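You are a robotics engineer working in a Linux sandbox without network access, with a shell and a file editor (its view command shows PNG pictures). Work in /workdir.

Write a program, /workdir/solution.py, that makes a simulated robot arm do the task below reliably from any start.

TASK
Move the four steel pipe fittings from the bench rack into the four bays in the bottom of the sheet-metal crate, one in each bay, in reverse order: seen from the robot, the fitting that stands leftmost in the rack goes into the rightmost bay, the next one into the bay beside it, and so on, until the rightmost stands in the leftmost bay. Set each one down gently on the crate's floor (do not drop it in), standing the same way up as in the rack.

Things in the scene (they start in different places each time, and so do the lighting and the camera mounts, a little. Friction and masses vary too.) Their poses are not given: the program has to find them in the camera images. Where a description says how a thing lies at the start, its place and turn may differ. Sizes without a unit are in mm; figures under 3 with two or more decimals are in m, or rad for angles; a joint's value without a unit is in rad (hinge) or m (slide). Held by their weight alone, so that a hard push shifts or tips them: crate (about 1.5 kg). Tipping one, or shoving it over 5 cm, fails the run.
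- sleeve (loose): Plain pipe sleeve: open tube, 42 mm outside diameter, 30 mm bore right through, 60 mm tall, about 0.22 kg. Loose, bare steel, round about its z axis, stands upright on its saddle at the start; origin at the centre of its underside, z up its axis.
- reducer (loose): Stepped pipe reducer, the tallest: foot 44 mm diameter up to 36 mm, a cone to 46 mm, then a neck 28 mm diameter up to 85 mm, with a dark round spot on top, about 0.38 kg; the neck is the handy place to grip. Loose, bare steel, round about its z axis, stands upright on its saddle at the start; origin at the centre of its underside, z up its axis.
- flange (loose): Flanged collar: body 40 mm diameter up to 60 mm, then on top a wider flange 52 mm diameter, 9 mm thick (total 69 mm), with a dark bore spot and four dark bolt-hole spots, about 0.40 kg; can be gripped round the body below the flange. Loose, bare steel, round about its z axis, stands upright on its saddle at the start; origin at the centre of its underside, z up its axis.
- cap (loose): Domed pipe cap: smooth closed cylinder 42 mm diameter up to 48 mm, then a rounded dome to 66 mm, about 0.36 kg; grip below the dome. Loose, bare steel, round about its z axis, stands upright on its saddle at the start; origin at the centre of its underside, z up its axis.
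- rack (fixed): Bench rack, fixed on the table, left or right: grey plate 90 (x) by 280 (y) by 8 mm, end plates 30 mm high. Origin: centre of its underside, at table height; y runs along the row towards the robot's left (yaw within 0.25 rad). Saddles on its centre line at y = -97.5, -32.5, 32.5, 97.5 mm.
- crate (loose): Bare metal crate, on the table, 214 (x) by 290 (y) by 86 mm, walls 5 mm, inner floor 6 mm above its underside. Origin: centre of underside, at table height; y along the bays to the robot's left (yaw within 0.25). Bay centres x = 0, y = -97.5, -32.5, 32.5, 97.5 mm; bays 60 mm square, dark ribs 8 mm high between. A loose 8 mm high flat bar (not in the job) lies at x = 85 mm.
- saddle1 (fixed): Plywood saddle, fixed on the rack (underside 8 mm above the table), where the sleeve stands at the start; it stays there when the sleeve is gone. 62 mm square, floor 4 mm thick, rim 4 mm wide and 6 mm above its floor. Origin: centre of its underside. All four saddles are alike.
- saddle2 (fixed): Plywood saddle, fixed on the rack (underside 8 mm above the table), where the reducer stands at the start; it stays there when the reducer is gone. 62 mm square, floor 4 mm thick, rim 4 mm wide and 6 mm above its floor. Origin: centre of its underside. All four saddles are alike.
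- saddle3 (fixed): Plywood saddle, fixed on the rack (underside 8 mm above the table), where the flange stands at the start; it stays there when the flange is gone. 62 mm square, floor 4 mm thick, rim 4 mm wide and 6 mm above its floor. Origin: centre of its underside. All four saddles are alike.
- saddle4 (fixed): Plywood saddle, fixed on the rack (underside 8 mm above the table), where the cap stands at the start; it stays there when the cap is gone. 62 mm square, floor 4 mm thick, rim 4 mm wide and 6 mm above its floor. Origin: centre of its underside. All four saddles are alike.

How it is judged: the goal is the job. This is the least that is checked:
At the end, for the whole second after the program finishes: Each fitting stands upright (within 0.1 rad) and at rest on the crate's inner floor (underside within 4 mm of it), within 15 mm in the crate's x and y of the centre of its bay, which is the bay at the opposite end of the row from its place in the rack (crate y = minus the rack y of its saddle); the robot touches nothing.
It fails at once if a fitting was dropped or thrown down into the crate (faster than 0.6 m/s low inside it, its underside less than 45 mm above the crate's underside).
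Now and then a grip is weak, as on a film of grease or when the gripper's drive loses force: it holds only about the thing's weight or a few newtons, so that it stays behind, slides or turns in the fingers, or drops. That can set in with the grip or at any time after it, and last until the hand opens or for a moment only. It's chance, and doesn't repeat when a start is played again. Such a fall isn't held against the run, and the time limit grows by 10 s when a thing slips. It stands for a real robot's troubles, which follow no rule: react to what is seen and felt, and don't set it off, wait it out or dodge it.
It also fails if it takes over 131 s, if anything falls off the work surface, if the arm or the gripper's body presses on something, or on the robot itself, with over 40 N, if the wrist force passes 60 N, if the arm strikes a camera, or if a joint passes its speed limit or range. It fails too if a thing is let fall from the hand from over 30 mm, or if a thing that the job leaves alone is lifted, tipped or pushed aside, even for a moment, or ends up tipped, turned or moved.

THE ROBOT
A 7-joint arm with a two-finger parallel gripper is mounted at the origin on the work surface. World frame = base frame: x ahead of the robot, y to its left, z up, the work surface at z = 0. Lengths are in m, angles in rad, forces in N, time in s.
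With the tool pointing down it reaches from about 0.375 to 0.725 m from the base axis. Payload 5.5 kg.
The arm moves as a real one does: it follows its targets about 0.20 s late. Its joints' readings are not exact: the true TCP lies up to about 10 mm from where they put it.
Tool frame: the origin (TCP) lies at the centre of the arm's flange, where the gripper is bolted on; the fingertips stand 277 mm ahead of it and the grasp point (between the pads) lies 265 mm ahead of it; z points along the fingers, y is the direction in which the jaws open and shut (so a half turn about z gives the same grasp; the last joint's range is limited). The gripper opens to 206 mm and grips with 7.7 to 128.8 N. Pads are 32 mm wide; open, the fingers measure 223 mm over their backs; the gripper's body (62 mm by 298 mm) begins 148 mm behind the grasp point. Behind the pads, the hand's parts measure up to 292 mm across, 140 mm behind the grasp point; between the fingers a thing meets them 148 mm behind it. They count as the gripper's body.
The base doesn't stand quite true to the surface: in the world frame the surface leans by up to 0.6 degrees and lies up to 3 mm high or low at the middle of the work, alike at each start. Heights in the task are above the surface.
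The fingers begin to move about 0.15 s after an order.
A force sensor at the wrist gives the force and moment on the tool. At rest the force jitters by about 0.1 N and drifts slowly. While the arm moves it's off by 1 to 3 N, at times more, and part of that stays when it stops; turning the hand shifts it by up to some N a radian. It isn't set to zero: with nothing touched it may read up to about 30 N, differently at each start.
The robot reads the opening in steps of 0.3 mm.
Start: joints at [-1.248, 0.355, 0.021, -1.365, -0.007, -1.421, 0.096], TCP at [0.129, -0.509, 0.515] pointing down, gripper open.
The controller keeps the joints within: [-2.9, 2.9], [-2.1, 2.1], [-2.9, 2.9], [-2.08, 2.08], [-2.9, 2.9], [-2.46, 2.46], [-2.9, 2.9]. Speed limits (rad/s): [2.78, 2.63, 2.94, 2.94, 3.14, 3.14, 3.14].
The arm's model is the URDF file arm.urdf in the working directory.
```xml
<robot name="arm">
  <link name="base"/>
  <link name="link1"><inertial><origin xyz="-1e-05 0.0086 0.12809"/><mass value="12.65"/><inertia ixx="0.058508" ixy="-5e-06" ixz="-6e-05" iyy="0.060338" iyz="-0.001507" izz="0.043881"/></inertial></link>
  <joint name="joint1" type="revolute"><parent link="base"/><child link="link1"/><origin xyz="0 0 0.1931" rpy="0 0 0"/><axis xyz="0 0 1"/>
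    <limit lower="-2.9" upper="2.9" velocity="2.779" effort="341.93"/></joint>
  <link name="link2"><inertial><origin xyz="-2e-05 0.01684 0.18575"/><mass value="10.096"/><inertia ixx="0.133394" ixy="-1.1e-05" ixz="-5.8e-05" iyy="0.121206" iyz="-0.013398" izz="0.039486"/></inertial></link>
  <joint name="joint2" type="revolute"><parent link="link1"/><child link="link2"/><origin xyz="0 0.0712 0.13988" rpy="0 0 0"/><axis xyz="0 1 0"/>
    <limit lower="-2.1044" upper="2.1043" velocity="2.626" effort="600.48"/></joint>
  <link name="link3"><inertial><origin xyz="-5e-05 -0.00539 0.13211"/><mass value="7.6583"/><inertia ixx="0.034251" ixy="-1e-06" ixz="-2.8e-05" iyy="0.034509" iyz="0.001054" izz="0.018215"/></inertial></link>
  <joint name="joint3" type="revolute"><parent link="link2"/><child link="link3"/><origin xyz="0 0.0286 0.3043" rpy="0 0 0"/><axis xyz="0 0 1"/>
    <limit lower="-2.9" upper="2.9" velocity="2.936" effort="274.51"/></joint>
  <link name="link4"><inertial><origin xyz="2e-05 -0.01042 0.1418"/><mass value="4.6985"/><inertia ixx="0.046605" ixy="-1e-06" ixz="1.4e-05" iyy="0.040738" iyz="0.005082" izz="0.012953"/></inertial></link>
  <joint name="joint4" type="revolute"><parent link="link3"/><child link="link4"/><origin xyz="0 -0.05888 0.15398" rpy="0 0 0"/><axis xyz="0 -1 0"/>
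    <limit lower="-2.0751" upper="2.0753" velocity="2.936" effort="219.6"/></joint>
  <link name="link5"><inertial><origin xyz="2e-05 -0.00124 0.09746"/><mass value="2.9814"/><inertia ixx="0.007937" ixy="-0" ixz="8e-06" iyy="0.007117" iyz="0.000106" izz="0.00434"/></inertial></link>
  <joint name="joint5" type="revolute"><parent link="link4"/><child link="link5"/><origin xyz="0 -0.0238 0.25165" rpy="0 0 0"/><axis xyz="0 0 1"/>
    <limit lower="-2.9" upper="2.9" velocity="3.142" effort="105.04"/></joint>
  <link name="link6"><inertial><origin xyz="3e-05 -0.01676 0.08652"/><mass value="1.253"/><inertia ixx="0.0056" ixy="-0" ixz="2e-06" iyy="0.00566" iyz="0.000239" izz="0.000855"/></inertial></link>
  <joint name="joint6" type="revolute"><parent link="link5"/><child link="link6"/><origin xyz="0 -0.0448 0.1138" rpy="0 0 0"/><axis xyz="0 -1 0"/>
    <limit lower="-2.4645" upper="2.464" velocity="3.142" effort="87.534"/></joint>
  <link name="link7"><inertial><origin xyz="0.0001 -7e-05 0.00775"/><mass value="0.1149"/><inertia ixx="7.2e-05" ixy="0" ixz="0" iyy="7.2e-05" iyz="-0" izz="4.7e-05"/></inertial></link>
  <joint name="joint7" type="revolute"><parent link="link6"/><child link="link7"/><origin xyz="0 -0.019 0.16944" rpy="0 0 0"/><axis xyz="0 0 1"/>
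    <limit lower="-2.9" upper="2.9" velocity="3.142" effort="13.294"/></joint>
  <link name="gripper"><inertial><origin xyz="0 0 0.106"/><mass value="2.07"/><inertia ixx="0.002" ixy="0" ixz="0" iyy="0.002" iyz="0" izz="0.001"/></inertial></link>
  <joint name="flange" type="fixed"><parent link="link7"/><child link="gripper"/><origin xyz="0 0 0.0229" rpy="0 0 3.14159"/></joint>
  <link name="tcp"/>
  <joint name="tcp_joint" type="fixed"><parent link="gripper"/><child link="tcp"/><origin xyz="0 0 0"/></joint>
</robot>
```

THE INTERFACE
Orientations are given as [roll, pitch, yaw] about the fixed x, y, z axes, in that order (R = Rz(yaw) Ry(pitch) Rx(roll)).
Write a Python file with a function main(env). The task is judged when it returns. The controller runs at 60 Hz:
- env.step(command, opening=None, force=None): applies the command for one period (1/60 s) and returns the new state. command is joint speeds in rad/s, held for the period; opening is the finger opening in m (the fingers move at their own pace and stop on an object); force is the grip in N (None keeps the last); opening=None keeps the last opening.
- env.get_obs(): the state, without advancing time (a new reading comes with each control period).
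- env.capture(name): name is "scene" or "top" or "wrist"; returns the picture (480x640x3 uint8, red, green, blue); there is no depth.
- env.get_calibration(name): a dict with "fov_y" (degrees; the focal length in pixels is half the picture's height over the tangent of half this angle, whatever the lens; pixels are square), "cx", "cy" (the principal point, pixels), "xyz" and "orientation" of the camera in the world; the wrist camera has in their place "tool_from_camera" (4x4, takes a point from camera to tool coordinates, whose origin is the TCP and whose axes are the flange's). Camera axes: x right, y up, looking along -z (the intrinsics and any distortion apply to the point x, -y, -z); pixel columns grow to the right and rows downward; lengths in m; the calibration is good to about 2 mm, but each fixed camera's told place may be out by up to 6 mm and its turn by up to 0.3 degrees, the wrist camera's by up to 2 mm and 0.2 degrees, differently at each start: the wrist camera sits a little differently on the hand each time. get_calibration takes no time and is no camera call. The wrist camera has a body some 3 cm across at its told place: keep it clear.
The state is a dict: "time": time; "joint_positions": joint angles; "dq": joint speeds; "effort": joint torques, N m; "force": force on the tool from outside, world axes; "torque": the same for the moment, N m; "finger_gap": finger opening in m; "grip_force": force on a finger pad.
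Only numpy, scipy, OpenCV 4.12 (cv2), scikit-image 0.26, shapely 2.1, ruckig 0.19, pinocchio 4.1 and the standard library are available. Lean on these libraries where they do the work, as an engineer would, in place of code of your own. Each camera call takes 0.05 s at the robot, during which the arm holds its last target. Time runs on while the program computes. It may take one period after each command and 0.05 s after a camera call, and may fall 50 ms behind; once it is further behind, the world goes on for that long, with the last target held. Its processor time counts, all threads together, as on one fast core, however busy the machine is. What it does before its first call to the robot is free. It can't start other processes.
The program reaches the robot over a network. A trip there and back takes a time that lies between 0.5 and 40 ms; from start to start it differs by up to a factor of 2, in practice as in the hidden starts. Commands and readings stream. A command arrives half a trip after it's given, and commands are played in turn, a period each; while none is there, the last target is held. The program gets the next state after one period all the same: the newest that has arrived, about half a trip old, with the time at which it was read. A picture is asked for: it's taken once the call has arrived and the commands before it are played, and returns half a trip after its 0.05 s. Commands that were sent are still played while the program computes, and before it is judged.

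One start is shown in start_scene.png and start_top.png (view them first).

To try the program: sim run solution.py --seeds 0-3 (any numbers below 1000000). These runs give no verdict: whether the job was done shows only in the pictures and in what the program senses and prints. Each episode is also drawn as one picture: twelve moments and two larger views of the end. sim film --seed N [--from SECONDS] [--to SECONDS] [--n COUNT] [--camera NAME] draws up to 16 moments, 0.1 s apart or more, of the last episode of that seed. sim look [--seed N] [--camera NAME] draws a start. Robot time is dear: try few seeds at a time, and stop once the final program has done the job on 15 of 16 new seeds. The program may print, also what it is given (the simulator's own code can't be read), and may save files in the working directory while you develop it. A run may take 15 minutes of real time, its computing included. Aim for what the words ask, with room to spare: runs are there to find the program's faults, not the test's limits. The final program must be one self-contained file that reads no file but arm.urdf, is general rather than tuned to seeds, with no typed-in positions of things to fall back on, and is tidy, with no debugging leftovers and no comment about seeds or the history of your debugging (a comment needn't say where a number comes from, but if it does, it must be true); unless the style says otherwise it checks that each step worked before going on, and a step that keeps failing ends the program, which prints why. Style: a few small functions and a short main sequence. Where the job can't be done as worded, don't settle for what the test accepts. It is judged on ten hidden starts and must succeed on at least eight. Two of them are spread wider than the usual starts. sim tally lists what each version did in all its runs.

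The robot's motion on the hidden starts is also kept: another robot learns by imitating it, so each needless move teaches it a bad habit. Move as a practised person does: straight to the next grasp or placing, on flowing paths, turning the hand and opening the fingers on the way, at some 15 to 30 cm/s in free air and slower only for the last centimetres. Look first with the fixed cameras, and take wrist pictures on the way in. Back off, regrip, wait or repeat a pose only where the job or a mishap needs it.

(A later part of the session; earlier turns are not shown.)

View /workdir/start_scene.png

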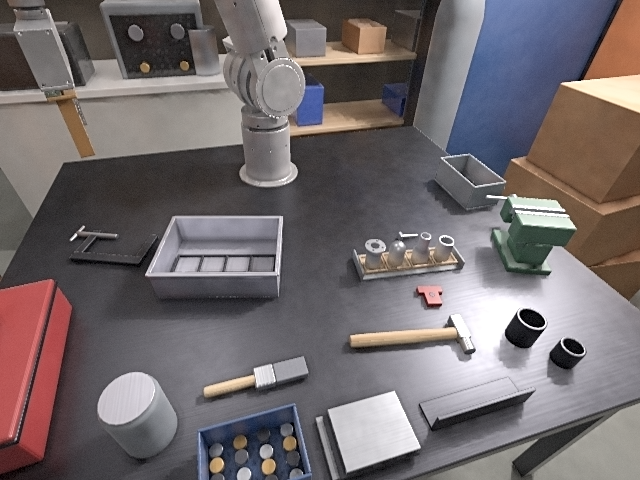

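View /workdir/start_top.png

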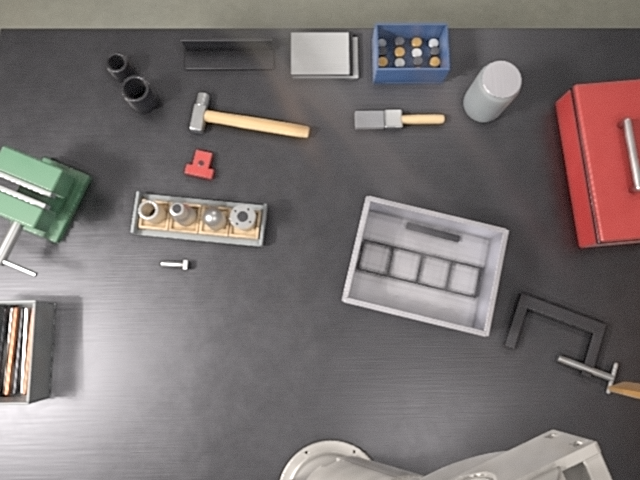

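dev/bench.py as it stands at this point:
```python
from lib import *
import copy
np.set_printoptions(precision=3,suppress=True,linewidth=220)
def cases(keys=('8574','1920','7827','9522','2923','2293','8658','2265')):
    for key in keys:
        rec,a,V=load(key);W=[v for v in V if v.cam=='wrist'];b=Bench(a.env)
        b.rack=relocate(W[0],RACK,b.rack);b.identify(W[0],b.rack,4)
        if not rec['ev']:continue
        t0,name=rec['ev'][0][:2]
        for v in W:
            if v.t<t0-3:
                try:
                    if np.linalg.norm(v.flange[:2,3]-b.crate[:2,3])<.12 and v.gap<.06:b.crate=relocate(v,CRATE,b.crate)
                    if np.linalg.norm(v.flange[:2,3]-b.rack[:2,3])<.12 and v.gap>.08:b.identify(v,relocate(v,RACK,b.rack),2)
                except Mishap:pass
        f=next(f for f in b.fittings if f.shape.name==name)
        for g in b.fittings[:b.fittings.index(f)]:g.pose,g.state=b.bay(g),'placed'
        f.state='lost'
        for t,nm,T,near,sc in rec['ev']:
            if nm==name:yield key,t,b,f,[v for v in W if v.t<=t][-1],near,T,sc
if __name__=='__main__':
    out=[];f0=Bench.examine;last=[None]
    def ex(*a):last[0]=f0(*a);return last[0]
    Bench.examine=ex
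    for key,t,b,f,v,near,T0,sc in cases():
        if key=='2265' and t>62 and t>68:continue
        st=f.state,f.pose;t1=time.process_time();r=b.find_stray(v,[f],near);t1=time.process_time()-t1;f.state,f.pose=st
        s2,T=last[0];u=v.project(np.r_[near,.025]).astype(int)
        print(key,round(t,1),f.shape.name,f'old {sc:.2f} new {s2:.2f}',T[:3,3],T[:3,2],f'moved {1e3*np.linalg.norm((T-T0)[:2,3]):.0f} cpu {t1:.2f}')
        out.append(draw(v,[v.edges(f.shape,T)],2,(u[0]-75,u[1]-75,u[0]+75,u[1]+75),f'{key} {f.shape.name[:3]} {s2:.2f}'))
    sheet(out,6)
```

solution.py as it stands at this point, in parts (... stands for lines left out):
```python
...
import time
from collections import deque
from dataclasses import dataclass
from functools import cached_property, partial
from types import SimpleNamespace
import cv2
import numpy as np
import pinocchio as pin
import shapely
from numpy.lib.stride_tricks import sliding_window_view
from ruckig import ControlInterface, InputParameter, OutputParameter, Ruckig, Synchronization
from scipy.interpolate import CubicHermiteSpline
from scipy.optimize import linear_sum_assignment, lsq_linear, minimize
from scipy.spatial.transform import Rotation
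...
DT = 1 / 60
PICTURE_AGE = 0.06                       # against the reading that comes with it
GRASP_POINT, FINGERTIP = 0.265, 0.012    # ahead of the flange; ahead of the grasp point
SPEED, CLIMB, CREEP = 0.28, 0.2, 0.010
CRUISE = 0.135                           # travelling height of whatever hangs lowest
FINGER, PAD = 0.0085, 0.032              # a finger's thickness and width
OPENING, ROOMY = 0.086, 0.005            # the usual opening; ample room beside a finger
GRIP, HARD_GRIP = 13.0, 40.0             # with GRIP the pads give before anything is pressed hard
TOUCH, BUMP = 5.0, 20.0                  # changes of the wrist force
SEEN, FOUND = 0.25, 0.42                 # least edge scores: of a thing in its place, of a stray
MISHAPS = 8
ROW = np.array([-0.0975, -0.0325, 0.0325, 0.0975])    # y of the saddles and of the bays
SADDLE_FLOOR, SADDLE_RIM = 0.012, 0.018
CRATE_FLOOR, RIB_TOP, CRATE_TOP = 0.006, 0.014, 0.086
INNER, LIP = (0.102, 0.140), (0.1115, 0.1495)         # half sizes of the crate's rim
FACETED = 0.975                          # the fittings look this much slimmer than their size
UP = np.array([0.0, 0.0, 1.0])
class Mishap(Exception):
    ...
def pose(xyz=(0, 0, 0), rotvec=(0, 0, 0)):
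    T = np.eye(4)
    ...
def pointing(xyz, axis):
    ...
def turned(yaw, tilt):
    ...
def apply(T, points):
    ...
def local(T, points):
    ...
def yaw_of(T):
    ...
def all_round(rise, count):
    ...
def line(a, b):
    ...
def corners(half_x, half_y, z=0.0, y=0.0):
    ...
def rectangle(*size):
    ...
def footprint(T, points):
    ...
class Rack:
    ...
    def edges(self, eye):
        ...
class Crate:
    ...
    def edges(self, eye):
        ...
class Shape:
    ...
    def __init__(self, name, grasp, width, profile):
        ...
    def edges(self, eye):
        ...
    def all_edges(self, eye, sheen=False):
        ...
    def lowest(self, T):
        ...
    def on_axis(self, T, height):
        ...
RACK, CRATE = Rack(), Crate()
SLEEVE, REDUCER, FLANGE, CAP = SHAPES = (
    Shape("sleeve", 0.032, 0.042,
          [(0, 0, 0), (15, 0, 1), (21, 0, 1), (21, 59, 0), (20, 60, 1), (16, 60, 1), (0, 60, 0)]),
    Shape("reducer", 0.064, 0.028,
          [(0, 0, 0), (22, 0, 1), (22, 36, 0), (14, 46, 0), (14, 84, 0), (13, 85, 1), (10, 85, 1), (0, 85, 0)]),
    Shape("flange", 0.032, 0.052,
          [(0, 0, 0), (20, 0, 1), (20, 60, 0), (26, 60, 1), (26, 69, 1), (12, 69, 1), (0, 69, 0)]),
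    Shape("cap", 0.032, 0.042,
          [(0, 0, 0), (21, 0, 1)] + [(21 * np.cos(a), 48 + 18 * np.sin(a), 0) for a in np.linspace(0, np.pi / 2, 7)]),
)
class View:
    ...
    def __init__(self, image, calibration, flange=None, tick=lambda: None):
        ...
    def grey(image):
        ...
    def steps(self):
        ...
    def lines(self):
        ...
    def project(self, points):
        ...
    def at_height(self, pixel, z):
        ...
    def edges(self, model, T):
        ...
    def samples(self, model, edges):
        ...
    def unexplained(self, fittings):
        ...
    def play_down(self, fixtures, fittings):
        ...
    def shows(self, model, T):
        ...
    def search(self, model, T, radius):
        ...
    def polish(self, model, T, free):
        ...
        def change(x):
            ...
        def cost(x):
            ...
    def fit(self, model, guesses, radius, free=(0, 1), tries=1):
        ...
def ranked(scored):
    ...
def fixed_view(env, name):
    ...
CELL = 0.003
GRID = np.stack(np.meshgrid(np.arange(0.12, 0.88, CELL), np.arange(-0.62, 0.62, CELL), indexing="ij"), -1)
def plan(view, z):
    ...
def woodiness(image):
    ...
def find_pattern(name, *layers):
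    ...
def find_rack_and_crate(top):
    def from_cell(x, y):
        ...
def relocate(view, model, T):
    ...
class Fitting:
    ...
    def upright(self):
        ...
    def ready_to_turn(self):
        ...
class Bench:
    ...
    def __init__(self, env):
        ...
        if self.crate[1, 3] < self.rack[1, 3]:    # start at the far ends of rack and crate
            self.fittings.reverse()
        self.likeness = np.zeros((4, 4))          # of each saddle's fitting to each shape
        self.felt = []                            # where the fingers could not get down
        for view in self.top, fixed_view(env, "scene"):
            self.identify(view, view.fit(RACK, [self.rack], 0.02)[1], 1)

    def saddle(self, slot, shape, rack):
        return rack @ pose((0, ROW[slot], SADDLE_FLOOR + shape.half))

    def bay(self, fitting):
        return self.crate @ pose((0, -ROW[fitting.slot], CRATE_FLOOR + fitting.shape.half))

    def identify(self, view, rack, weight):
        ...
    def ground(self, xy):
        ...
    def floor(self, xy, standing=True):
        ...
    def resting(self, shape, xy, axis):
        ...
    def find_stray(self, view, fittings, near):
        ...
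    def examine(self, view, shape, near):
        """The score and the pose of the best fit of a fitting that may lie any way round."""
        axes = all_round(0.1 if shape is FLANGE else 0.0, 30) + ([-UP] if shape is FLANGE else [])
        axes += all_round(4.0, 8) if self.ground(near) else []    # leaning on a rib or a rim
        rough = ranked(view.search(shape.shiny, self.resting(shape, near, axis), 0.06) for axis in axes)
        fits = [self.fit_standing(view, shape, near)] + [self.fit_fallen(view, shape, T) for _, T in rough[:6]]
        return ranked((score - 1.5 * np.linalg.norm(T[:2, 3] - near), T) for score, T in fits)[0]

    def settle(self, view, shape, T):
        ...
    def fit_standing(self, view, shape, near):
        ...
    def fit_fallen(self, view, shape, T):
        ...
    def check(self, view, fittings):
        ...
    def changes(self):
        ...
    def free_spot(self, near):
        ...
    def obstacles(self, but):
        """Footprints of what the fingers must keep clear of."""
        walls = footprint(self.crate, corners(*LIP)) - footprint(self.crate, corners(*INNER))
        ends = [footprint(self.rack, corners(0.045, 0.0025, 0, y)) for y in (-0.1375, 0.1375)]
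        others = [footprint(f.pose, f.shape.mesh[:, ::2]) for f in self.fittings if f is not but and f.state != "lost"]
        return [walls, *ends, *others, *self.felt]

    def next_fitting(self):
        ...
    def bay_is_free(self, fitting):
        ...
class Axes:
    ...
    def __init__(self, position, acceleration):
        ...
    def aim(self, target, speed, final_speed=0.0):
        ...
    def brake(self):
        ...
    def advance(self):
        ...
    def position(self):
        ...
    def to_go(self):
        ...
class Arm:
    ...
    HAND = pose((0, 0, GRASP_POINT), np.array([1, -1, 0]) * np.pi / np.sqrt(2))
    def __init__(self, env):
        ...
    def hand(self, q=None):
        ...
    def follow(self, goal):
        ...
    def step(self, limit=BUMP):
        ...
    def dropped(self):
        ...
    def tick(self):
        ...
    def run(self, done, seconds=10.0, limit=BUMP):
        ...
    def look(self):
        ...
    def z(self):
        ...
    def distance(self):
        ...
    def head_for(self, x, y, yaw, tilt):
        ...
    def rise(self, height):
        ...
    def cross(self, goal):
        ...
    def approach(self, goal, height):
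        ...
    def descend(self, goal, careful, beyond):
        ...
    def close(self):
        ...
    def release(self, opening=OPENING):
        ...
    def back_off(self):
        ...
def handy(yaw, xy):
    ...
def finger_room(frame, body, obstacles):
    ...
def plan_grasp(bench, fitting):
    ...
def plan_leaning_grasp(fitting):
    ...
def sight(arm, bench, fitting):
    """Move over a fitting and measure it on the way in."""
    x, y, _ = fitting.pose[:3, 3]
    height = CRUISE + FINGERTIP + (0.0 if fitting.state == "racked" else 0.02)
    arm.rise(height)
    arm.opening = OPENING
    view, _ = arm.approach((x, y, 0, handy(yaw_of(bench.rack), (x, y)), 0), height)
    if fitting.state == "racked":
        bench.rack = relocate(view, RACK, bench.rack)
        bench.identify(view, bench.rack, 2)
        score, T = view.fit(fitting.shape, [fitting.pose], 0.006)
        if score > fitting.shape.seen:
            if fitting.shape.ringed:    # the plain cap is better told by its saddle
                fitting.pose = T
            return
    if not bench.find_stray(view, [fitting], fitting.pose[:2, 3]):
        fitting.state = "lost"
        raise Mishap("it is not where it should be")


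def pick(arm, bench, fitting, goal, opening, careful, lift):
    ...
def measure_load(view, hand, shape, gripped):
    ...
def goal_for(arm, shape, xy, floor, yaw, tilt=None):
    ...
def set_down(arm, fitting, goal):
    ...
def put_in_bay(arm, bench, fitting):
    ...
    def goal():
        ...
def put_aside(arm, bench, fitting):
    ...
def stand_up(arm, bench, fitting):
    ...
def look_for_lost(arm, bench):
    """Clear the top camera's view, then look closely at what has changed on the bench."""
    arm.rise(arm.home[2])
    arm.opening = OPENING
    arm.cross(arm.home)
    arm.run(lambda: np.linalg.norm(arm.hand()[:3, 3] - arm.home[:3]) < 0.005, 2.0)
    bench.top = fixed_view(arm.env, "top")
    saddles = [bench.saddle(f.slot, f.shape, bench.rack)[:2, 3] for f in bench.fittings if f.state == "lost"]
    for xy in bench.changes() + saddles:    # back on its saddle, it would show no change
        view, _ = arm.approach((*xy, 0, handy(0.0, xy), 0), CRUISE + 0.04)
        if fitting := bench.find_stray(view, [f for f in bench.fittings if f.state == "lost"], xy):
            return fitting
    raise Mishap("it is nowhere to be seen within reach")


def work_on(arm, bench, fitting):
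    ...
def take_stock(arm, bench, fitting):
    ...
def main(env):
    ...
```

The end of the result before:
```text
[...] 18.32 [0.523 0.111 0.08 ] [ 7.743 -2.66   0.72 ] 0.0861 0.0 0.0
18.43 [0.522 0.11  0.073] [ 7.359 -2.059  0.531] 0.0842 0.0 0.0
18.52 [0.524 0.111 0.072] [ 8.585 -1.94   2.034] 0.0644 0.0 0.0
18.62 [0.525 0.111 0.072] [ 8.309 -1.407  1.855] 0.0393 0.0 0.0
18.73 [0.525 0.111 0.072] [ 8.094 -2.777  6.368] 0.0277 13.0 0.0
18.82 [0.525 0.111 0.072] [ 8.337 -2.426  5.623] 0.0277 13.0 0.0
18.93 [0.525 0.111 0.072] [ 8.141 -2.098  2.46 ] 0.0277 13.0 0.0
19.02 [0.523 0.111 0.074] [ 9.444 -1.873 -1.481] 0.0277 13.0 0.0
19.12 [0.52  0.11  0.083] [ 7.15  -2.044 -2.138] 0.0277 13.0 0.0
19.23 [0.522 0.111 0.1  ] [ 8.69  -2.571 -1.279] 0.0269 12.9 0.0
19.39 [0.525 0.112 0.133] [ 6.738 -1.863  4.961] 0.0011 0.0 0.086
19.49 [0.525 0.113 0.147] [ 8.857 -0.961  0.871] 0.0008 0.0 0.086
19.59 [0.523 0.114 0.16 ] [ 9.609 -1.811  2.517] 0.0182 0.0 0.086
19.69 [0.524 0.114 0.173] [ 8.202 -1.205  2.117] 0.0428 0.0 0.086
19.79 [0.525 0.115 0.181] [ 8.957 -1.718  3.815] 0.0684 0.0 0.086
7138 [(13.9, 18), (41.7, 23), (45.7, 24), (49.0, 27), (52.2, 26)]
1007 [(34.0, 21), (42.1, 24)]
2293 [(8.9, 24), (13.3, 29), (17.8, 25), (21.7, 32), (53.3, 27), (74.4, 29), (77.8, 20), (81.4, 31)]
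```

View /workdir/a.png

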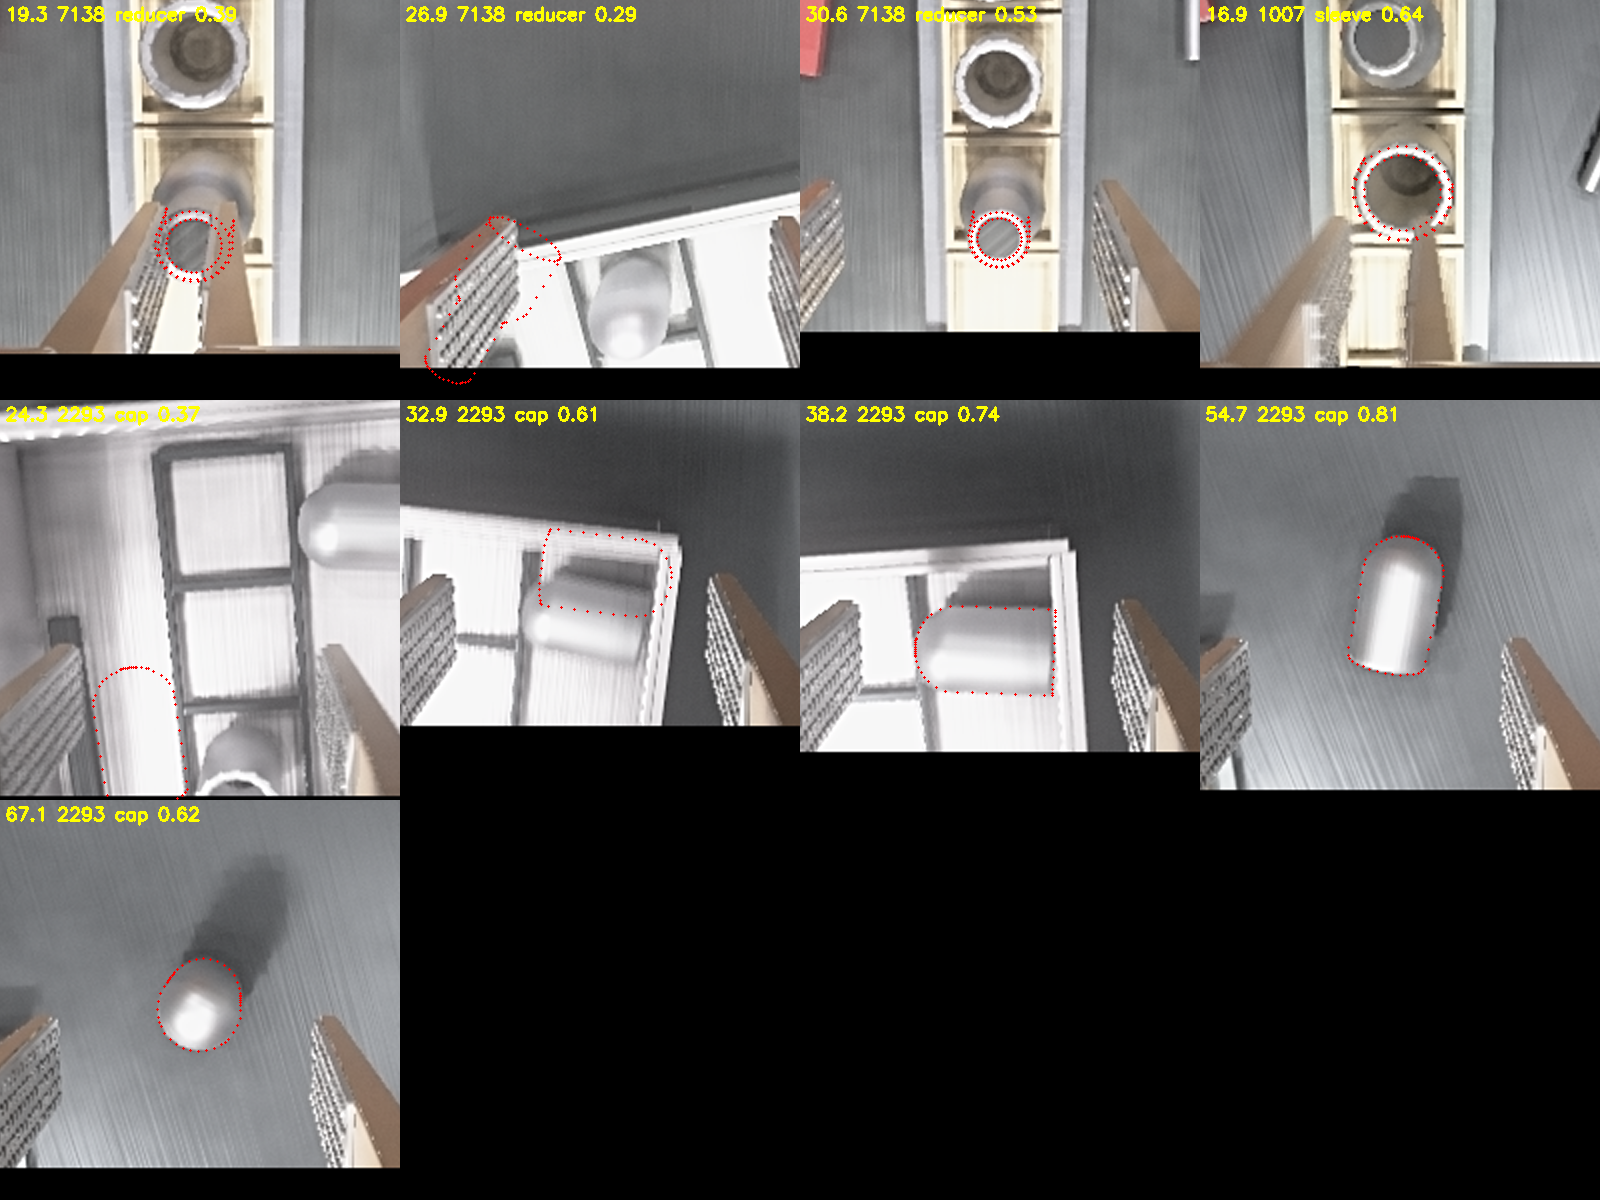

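```bash
cd /workdir && python3 - <<'E'
s=open('solution.py').read()
def rep(a,b):
    global s
    assert s.count(a)==1,a
    s=s.replace(a,b)
rep('''    arm.opening = OPENING
    view, _ = arm.approach((x, y, 0, handy(yaw_of(bench.rack), (x, y)), 0), height)
''','''    arm.opening = OPENING
    arm.run(lambda: arm.obs["finger_gap"] > OPENING - 0.005, 1.0)    # shut fingers would hide it
    view, _ = arm.approach((x, y, 0, handy(yaw_of(bench.rack), (x, y)), 0), height)
''')
rep('''        return ranked((score - 1.5 * np.linalg.norm(T[:2, 3] - near), T) for score, T in fits)[0]
''','''        doubts = [1.5 * np.linalg.norm(T[:2, 3] - near) + 300 * (footprint(T, shape.mesh) & self.walls).area
                  for _, T in fits]
        return ranked((score - doubt, T) for (score, T), doubt in zip(fits, doubts))[0]
''')
rep('''        walls = footprint(self.crate, corners(*LIP)) - footprint(self.crate, corners(*INNER))
''','')
rep("return [walls, *ends,","return [self.walls, *ends,")
rep('''    def saddle(self, slot, shape, rack):''','''    @property
    def walls(self):
        return footprint(self.crate, corners(*LIP)) - footprint(self.crate, corners(*INNER))

    def saddle(self, slot, shape, rack):''')
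open('solution.py','w').write(s)
E
sed -i "s/def cases(keys=('8574','1920','7827','9522','2923','2293','8658','2265'))/def cases(keys=('7827','9522','2923','2293','8658','7138'))/" dev/bench.py
python3 dev/bench.py | awk '{print $1,$2,$3,$5,$6,$7,$(NF-2),$NF}' | paste - - -; awk 'length>120' solution.py; python3 -m pyflakes solution.py 2>&1 | head
```

```text
7827 20.3 flange 0.48 new 0.32 48 3.15	7827 31.2 flange 0.51 new 0.50 9 2.51	7827 44.4 flange 0.71 new 0.87 0 2.17
7827 56.8 flange 0.86 new 0.93 0 2.13	9522 20.0 flange 0.50 new 0.28 43 3.09	9522 30.3 flange 0.61 new 0.51 0 2.98
9522 43.7 flange 0.67 new 0.85 1 2.15	9522 56.3 flange 0.85 new 0.91 0 2.13	2923 17.9 reducer 0.36 new 0.38 106 3.07
2923 26.5 reducer 0.59 new 0.67 0 2.88	2923 27.9 reducer 0.66 new 0.82 0 3.08	2923 28.7 reducer 0.65 new 0.85 0 3.01
2923 29.5 reducer 0.69 new 0.85 0 3.01	2923 30.4 reducer 0.65 new 0.84 0 2.79	2923 31.3 reducer 0.65 new 0.83 0 3.05
2293 25.5 cap 0.37 new 0.37 0 2.73	2293 34.2 cap 0.61 new 0.57 29 2.38	2293 39.6 cap 0.74 new 0.74 0 2.71
2293 55.9 cap 0.81 new 0.81 0 1.69	2293 68.1 cap 0.62 new 0.62 0 1.45	8658 30.8 cap 0.35 new 0.62 1 2.27
8658 42.0 cap 0.66 new 0.96 0 1.45	8658 54.0 cap 0.48 new 0.55 0 1.48	7138 20.9 reducer 0.39 new 0.49 25 3.52
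7138 28.3 reducer 0.29 new 0.18 6 1.99	7138 32.0 reducer 0.53 new 0.51 0 2.04
```

```bash
cd /workdir && sed -n 122,170p solution.py; echo ...; sed -n 250,275p solution.py; echo ...; sed -n 395,560p solution.py
```

```text
        ribs = self.ribs.copy()
        flank_shows = (np.cross(UP, ribs[:, 1] - ribs[:, 0]) * (eye - ribs[:, 0])).sum(1) > 0
        ribs[flank_shows, :, 2] = CRATE_FLOOR
        return np.vstack([ribs, self.rim])


class Shape:
    """A turned part, with its origin at half height. The profile runs from the middle of
    the underside to the middle of the top as (radius, height, shows as a ring), in mm."""
    signed = False

    def __init__(self, name, grasp, width, profile):
        self.name, self.grasp, self.width = name, grasp, width
        rings = [profile[0]]
        for a, b in zip(profile, profile[1:]):
            between = np.linspace(a, b, 2 + int((b[1] - a[1]) / 8))[1:-1]
            rings += [(r, z, 0) for r, z, _ in between] + [b]
        r, z, marked = np.array(rings).T
        self.half = z[-1] / 2000
        self.r, self.z, self.marked = FACETED * r / 1000, z / 1000 - self.half, marked[1:-1, None] > 0
        self.ringed = marked[z == z[-1]].any()
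        self.seen = SEEN + 0.1 * self.ringed
        self.whole = SimpleNamespace(signed=False, edges=self.all_edges)
        self.shiny = SimpleNamespace(signed=False, edges=partial(self.all_edges, sheen=True))
        turn = np.linspace(0, 2 * np.pi, 33)
        self.mesh = m = np.stack([np.outer(self.r, np.cos(turn)), np.outer(self.r, np.sin(turn)),
                                  np.outer(self.z, np.ones_like(turn))], -1)
        self.normals = np.cross(m[1:, 1:] - m[:-1, :-1], m[1:, :-1] - m[:-1, 1:])

    def edges(self, eye):
        """The edges to go by. Seen from above, a foot mirrors its floor and misleads."""
        edges = self.all_edges(eye)
        return edges[edges[:, 0, 2] > 0] if self.ringed and eye[2] > 1.5 * np.hypot(*eye[:2]) else edges

    def all_edges(self, eye, sheen=False):
        """The outline and the rings that show from `eye`, and if wanted the streaks of its sheen."""
        m = self.mesh
        front = ((eye - m[:-1, :-1]) * self.normals).sum(-1) > 0
        ring = (front[1:] != front[:-1]) | (self.marked & front[1:])
        flank = front != np.roll(front, 1, 1)
        if sheen:
            flank[:, ::3] |= front[:, ::3] & (np.diff(self.r) == 0)[:, None]
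        edges = np.vstack([np.stack([m[1:-1, :-1], m[1:-1, 1:]], 2)[ring],
                           np.stack([m[:-1, :-1], m[1:, :-1]], 2)[flank]])
        rays = edges.mean(1)[:, None] + np.arange(0.004, 0.08, 0.004)[:, None] * eye / np.linalg.norm(eye)
        hidden = np.hypot(rays[..., 0], rays[..., 1]) < np.interp(rays[..., 2], self.z, self.r, 0, 0) - 0.001
        return edges[~hidden.any(1)]

    def lowest(self, T):
...
        at, expected = (a.view(np.float32).reshape(-1, 2) for a in (at, expected))
        return at, expected, inside, length[inside].sum() / length.sum()

    def unexplained(self, fittings):
        """0 for each pixel that shows one of `fittings`, 1 for the others."""
        mask = np.ones(self.image.shape[:2], np.float32)
        for f in fittings:
            outline = cv2.convexHull(self.project(apply(f.pose, f.shape.mesh)).reshape(-1, 2).astype(np.int32))
            cv2.fillConvexPoly(mask, outline, 0)
            cv2.polylines(mask, [outline], True, 0, 7)
        return mask

    def play_down(self, fixtures, fittings):
        """Weaken the edges of known things, lest they pass for a stray fitting's."""
        weight = self.unexplained(fittings)
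        for model, T in fixtures:
            cv2.polylines(weight, self.project(self.edges(model, T)).round().astype(np.int32), False, 0.3, 3)
        self.lines = self.lines * weight[..., None]

    def shows(self, model, T):
        return self.samples(model, self.edges(model, T))[3] > 0.9

    def search(self, model, T, radius):
        """The best level shift of T within `radius`, and its score."""
        n = int(np.ceil(radius * self.focal / np.linalg.norm(T[:3, 3] - self.eye)))
        edges = self.edges(model, T)
...


class Bench:
    """What is known of the rack, the crate and the fittings."""

    def __init__(self, env):
        self.first_top = self.top = fixed_view(env, "top")
        self.rack, self.crate = find_rack_and_crate(self.top)
        self.fittings = [Fitting(slot) for slot in range(4)]
        if self.crate[1, 3] < self.rack[1, 3]:    # start at the far ends of rack and crate
            self.fittings.reverse()
        self.likeness = np.zeros((4, 4))          # of each saddle's fitting to each shape
        self.felt = []                            # where the fingers could not get down
        for view in self.top, fixed_view(env, "scene"):
            self.identify(view, view.fit(RACK, [self.rack], 0.02)[1], 1)

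    @property
    def walls(self):
        return footprint(self.crate, corners(*LIP)) - footprint(self.crate, corners(*INNER))

    def saddle(self, slot, shape, rack):
        return rack @ pose((0, ROW[slot], SADDLE_FLOOR + shape.half))

    def bay(self, fitting):
        return self.crate @ pose((0, -ROW[fitting.slot], CRATE_FLOOR + fitting.shape.half))

    def identify(self, view, rack, weight):
        """Weigh up which fitting stands on which saddle."""
        racked = [f for f in self.fittings if f.state == "racked"]
        kinds = [k for k, shape in enumerate(SHAPES) if all(f in racked or f.shape is not shape for f in self.fittings)]
        for f in racked:
            if view.shows(FLANGE, self.saddle(f.slot, FLANGE, rack)):
                for k in kinds:
                    score = view.search(SHAPES[k], self.saddle(f.slot, SHAPES[k], rack), 0.005)[0]
                    self.likeness[f.slot, k] += weight * score
        choice = linear_sum_assignment(self.likeness[np.ix_([f.slot for f in racked], kinds)], maximize=True)[1]
        for f, k in zip(racked, choice):
            f.shape = SHAPES[kinds[k]]
            f.pose = self.saddle(f.slot, f.shape, self.rack)

    def ground(self, xy):
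        """Whether xy is in the crate, on the rack or on the bare bench (None)."""
        if (abs(local(self.crate, [*xy, 0])[:2]) < INNER).all():
            return CRATE
        return RACK if (abs(local(self.rack, [*xy, 0])[:2]) < (0.045, 0.14)).all() else None

    def floor(self, xy, standing=True):
        """The height of what a fitting at xy rests on."""
        if self.ground(xy) is CRATE:
            on_ribs = not standing and abs(local(self.crate, [*xy, 0])[0]) < 0.045
            return self.crate[2, 3] + (RIB_TOP if on_ribs else CRATE_FLOOR)
        if self.ground(xy) is RACK:
            return self.rack[2, 3] + (SADDLE_FLOOR if standing else SADDLE_RIM)
        # The arm misjudges the bench's height more, the further it reaches.
        return np.dot(xy, xy) * np.mean([T[2, 3] / (T[:2, 3] @ T[:2, 3]) for T in (self.rack, self.crate)])

    def resting(self, shape, xy, axis):
        T = pointing((*xy, 0), axis)
        T[2, 3] = self.floor(xy, abs(T[2, 2]) > 0.8) - shape.lowest(T)
        return T

    def find_stray(self, view, fittings, near):
        """Look for one of `fittings` near a place, and note its pose; returns it, or None."""
        if (abs(local(self.crate, [*near, 0])[:2]) < np.add(LIP, 0.03)).all():
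            self.crate = relocate(view, CRATE, self.crate)
        others = [f for f in self.fittings if f.state in ("racked", "placed") and f not in fittings]
        self.check(view, others)
        view.play_down([(RACK, self.rack), (CRATE, self.crate)], [f for f in others if f.state != "loose"])
        score, T, fitting = ranked((*self.examine(view, f.shape, near), f) for f in fittings)[0]
        if score < FOUND:
            return None
        if fitting.shape is SLEEVE and T[2, 2] < 0.8 and T[:2, 2] @ fitting.pose[:2, 2] < 0:
            T = pointing(T[:3, 3], -T[:3, 2])    # its ends look alike: keep the last sense
        in_bay = T[2, 2] > np.cos(0.08) and abs(local(self.bay(fitting), T[:3, 3])[:2]).max() < 0.010
        fitting.pose, fitting.state = T, "placed" if in_bay else "loose"
        return fitting

    def examine(self, view, shape, near):
        """The score and the pose of the best fit of a fitting that may lie any way round."""
        axes = all_round(0.1 if shape is FLANGE else 0.0, 30) + ([-UP] if shape is FLANGE else [])
        axes += all_round(4.0, 8) if self.ground(near) else []    # leaning on a rib or a rim
        rough = ranked(view.search(shape.shiny, self.resting(shape, near, axis), 0.06) for axis in axes)
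        fits = [self.fit_standing(view, shape, near)] + [self.fit_fallen(view, shape, T) for _, T in rough[:6]]
        doubts = [1.5 * np.linalg.norm(T[:2, 3] - near) + 300 * (footprint(T, shape.mesh) & self.walls).area
                  for _, T in fits]
        return ranked((score - doubt, T) for (score, T), doubt in zip(fits, doubts))[0]

    def settle(self, view, shape, T):
        """T moved along the line of sight until the fitting rests on the ground."""
        z = self.resting(shape, T[:2, 3], T[:3, 2])[2, 3]
        return pointing(view.at_height(view.project(T[:3, 3]), z), T[:3, 2])

    def fit_standing(self, view, shape, near):
        if self.ground(near) is RACK:    # there it can stand only on a saddle
            slot = abs(ROW - local(self.rack, [*near, 0])[1]).argmin()
            T = view.search(shape, self.saddle(slot, shape, self.rack), 0.006)[1]
        else:
            T = self.settle(view, shape, view.search(shape, self.resting(shape, near, UP), 0.04)[1])
        score, T = view.fit(shape.whole, [T], 0.002)
        return score + 0.15, T    # to match a lying one, whose sheen counts too

    def fit_fallen(self, view, shape, T):
        for radius in 0.006, 0.003:
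            score, T = view.fit(shape.whole, [self.settle(view, shape, T)], radius, range(6))
        if abs(T[2, 2]) < 0.8:
            score = 0.75 * (score + view.search(shape.shiny, T, 0.001)[0])
        return score, self.settle(view, shape, T)

    def check(self, view, fittings):
        """Mark as loose those in view that no longer seem to stand where they should."""
        for f in fittings:
            if view.shows(f.shape, f.pose) and view.fit(f.shape, [f.pose], 0.009)[0] < f.shape.seen:
                print(f"The {f.shape.name} is not where it should be.")
                f.state = "loose"

    def changes(self):
        """The places that changed most since the start and that no known fitting explains."""
        now = self.top.image
        change = View.grey(cv2.absdiff(now, self.first_top.image).astype(np.float32)).clip(0, 60)
        change *= (woodiness(now) < 0.1) * self.top.unexplained(f for f in self.fittings if f.state != "lost")
        change = cv2.GaussianBlur(cv2.morphologyEx(change, cv2.MORPH_OPEN, np.ones((3, 3))), (0, 0), 7)
        places = []
        while len(places) < 3 and change.max() > 3:
            pixel = cv2.minMaxLoc(change)[3]
            cv2.circle(change, pixel, 25, 0, -1)
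            xy = self.top.at_height(np.array(pixel), 0.025)[:2]
            if 0.31 < np.linalg.norm(xy) < 0.78 and abs(np.arctan2(xy[1], xy[0])) < 1.1:
                places.append(xy)
        return places

    def free_spot(self, near):
        """A bare part of the bench with room to lean the hand: its xy and its bearing."""
        grey = cv2.GaussianBlur(np.log(View.grey(plan(self.top, 0.01)) + 20), (0, 0), 1)
        busy = (cv2.morphologyEx(grey, cv2.MORPH_GRADIENT, np.ones((3, 3))) - 0.08).clip(0, 0.2)
        taken = shapely.union_all(self.obstacles(None))
        spots = []
        for radius in 0.41, 0.45, 0.49:
            for bearing in np.arange(-0.9, 0.91, 0.1):
                T = pose(rotvec=bearing * UP) @ pose((radius, 0, 0))
                room = np.linalg.norm((GRID - T[:2, 3]) @ T[:2, :2] / [0.075, 0.11], axis=2)
                blocked = footprint(T, corners(0.07, 0.13)).intersection(taken).area
                cost = (busy * (1 - room ** 2).clip(0)).sum() + 1e5 * blocked + np.linalg.norm(T[:2, 3] - near)
                spots.append((-cost, T[:2, 3], bearing))
        return ranked(spots)[0][1:]

    def obstacles(self, but):
        """Footprints of what the fingers must keep clear of."""
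        ends = [footprint(self.rack, corners(0.045, 0.0025, 0, y)) for y in (-0.1375, 0.1375)]
        others = [footprint(f.pose, f.shape.mesh[:, ::2]) for f in self.fittings if f is not but and f.state != "lost"]
        return [self.walls, *ends, *others, *self.felt]

    def next_fitting(self):
        """Find lost ones first, then deal with strays, then go on along the rack."""
        todo = [f for f in self.fittings if f.state != "placed"]
        return min(todo, default=None, key=lambda f: (f.state != "lost", f.state != "loose", f.upright))

    def bay_is_free(self, fitting):
        bay = footprint(self.bay(fitting), corners(0.045, 0.024))
        return not any(bay.intersects(footprint(f.pose, f.shape.mesh[:, ::2])) for f in self.fittings
                       if f is not fitting and f.state == "loose")


# ---------------------------------------------------------------- moving

class Axes:
    """A group of jerk-limited axes that can be given a new target at any time."""
```

```bash
cd /workdir && sed -i 's|"""The best level shift of T within `radius`, and its score."""|"""The score and the pose of the best level shift of T within `radius`."""|' solution.py && cp solution.py dev/v12.py && sim run solution.py --seeds 100-103
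```

```text
seed 100: ran (40.41 s, 0.1 s of it while the program computed)
  peaks (forces smoothed over 0.04 s; joint_speed as a share of its limit): {'wrist_N': 27.06, 'joint_speed': 0.25}
  printed:
    The flange touched down too high; looking again.
    All four stand in their bays.
seed 101: ran (40.15 s, 0.15 s of it while the program computed)
  peaks (forces smoothed over 0.04 s; joint_speed as a share of its limit): {'wrist_N': 25.27, 'joint_speed': 0.26}
  printed:
    Trouble with the cap at 31.6 s: it slipped out of the fingers.
    All four stand in their bays.
seed 102: ran (44.96 s, 0.18 s of it while the program computed)
  peaks (forces smoothed over 0.04 s; joint_speed as a share of its limit): {'wrist_N': 26.29, 'joint_speed': 0.32}
  printed:
    Trouble with the sleeve at 4.4 s: it slipped out of the fingers.
    All four stand in their bays.
seed 103: ran (39.1 s, 0.17 s of it while the program computed)
  peaks (forces smoothed over 0.04 s; joint_speed as a share of its limit): {'wrist_N': 24.95, 'joint_speed': 0.24}
  printed:
    All four stand in their bays.
seed 100 drawn, picture: /workdir/pics/film_36_100.png
seed 101 drawn, picture: /workdir/pics/film_36_101.png
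seed 102 drawn, picture: /workdir/pics/film_36_102.png
seed 103 drawn, picture: /workdir/pics/film_36_103.png
4 run
```

View /workdir/pics/film_36_100.png

View /workdir/pics/film_36_102.png

```bash
cd /workdir && sim tally | tail -5
```

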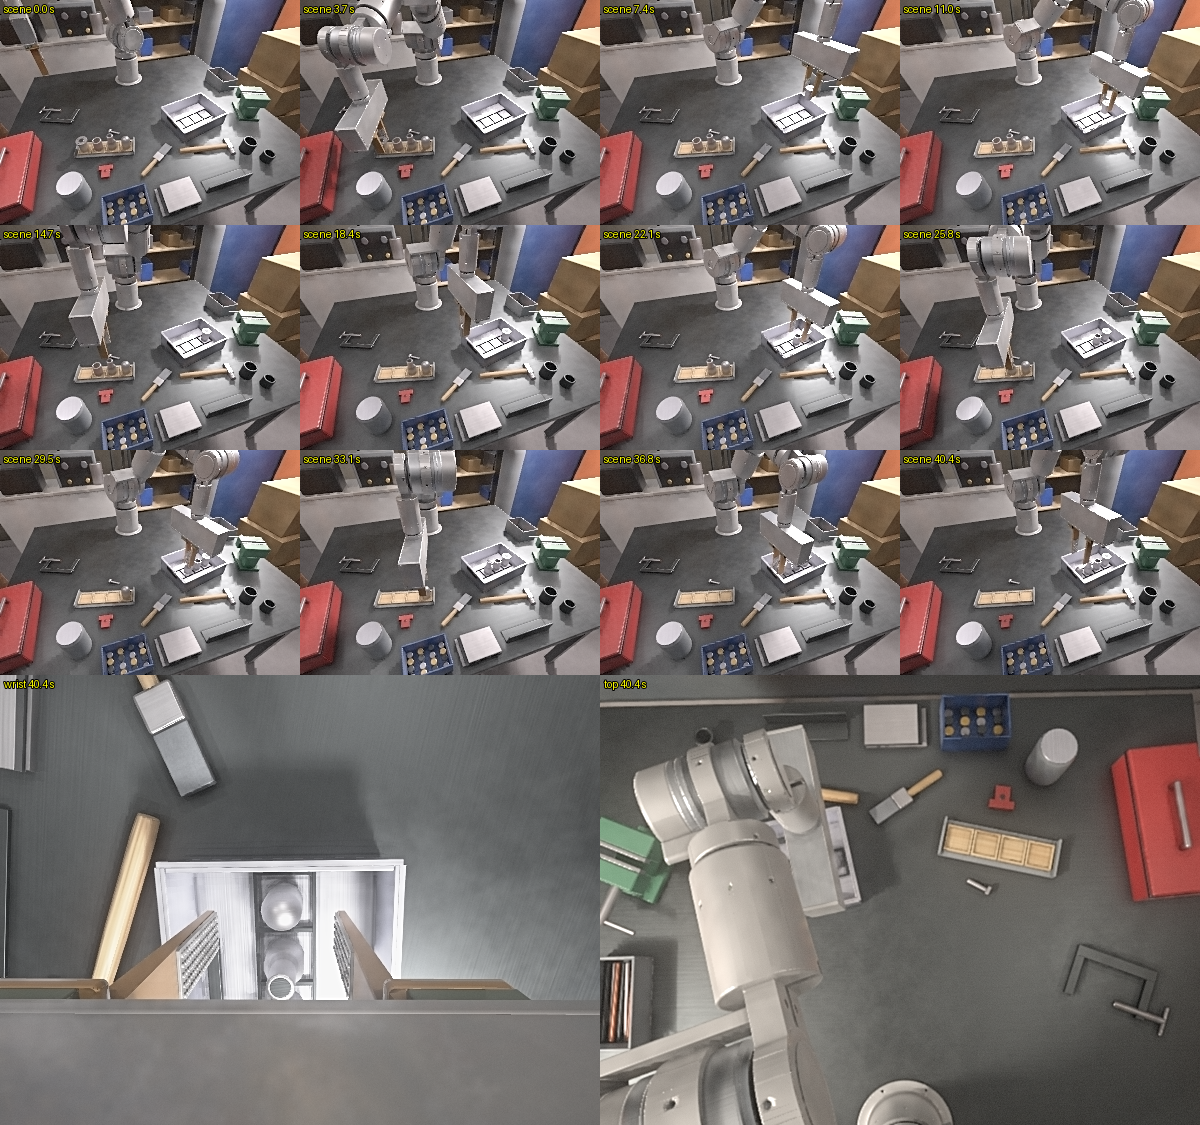

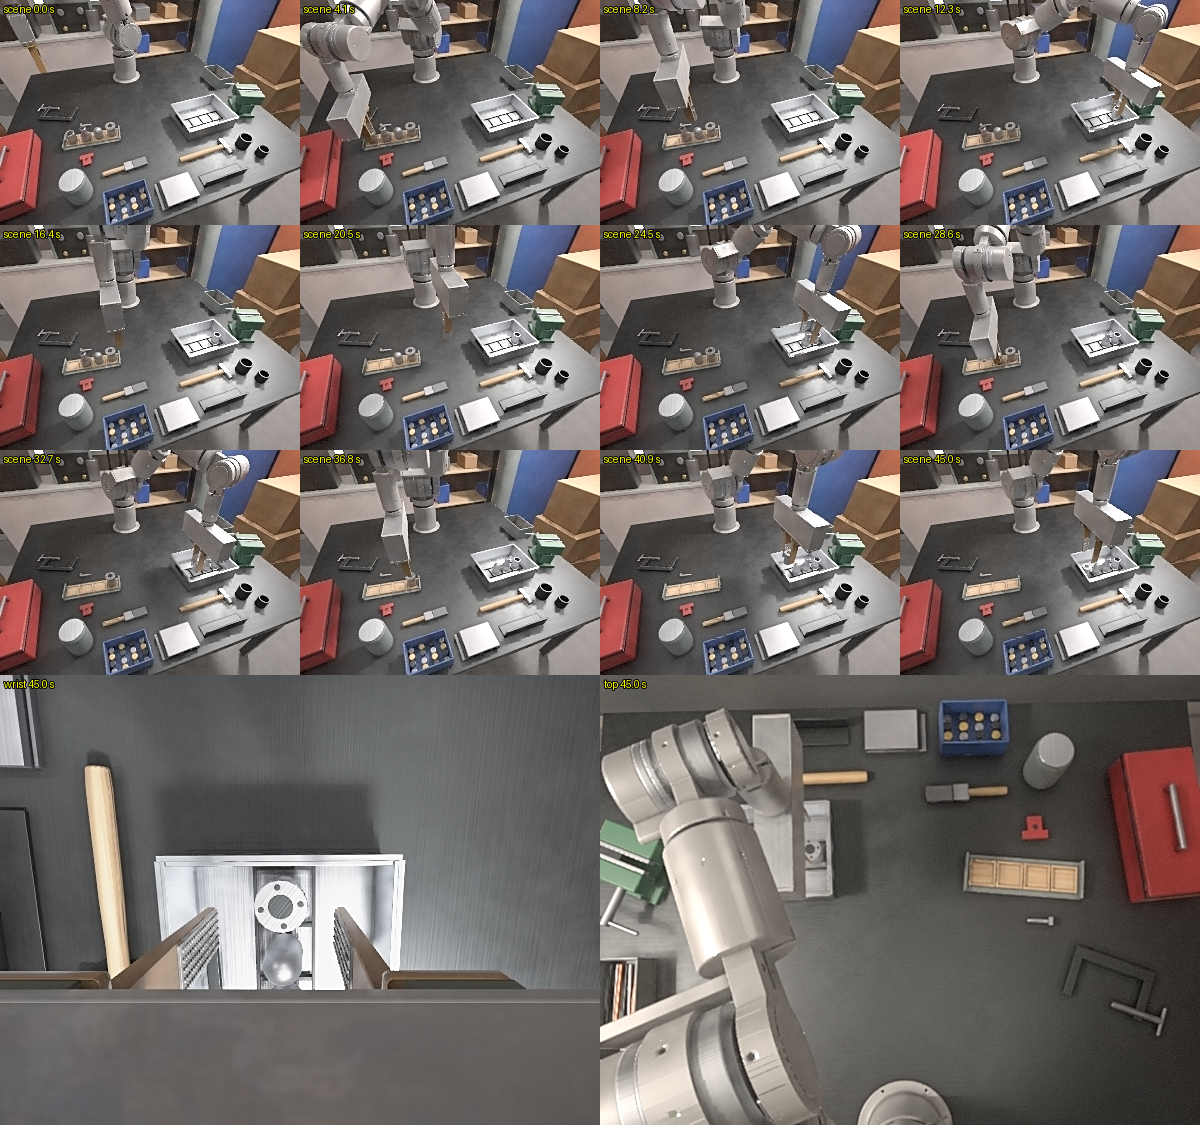

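```text
version 11, dev/run.py: 2 runs, on seeds 17-18; peak wrist force 9 N, highest fall 83 mm, largest shift of a thing to be left alone 0 mm
version 12, dev/run.py: 2 runs, on seeds 17-18; peak wrist force 28 N, highest fall 38 mm, largest shift of a thing to be left alone 29 mm
version 13, dev/run.py: 1 runs, on seeds 15; peak wrist force 29 N, highest fall 94 mm, largest shift of a thing to be left alone 6 mm
version 14, dev/run.py: 2 runs, on seeds 19-20; peak wrist force 25 N, highest fall 6 mm, largest shift of a thing to be left alone 0 mm
version 15, solution.py as it stands: 4 runs, on seeds 100-103; peak wrist force 27 N, highest fall 0 mm, largest shift of a thing to be left alone 0 mm
```

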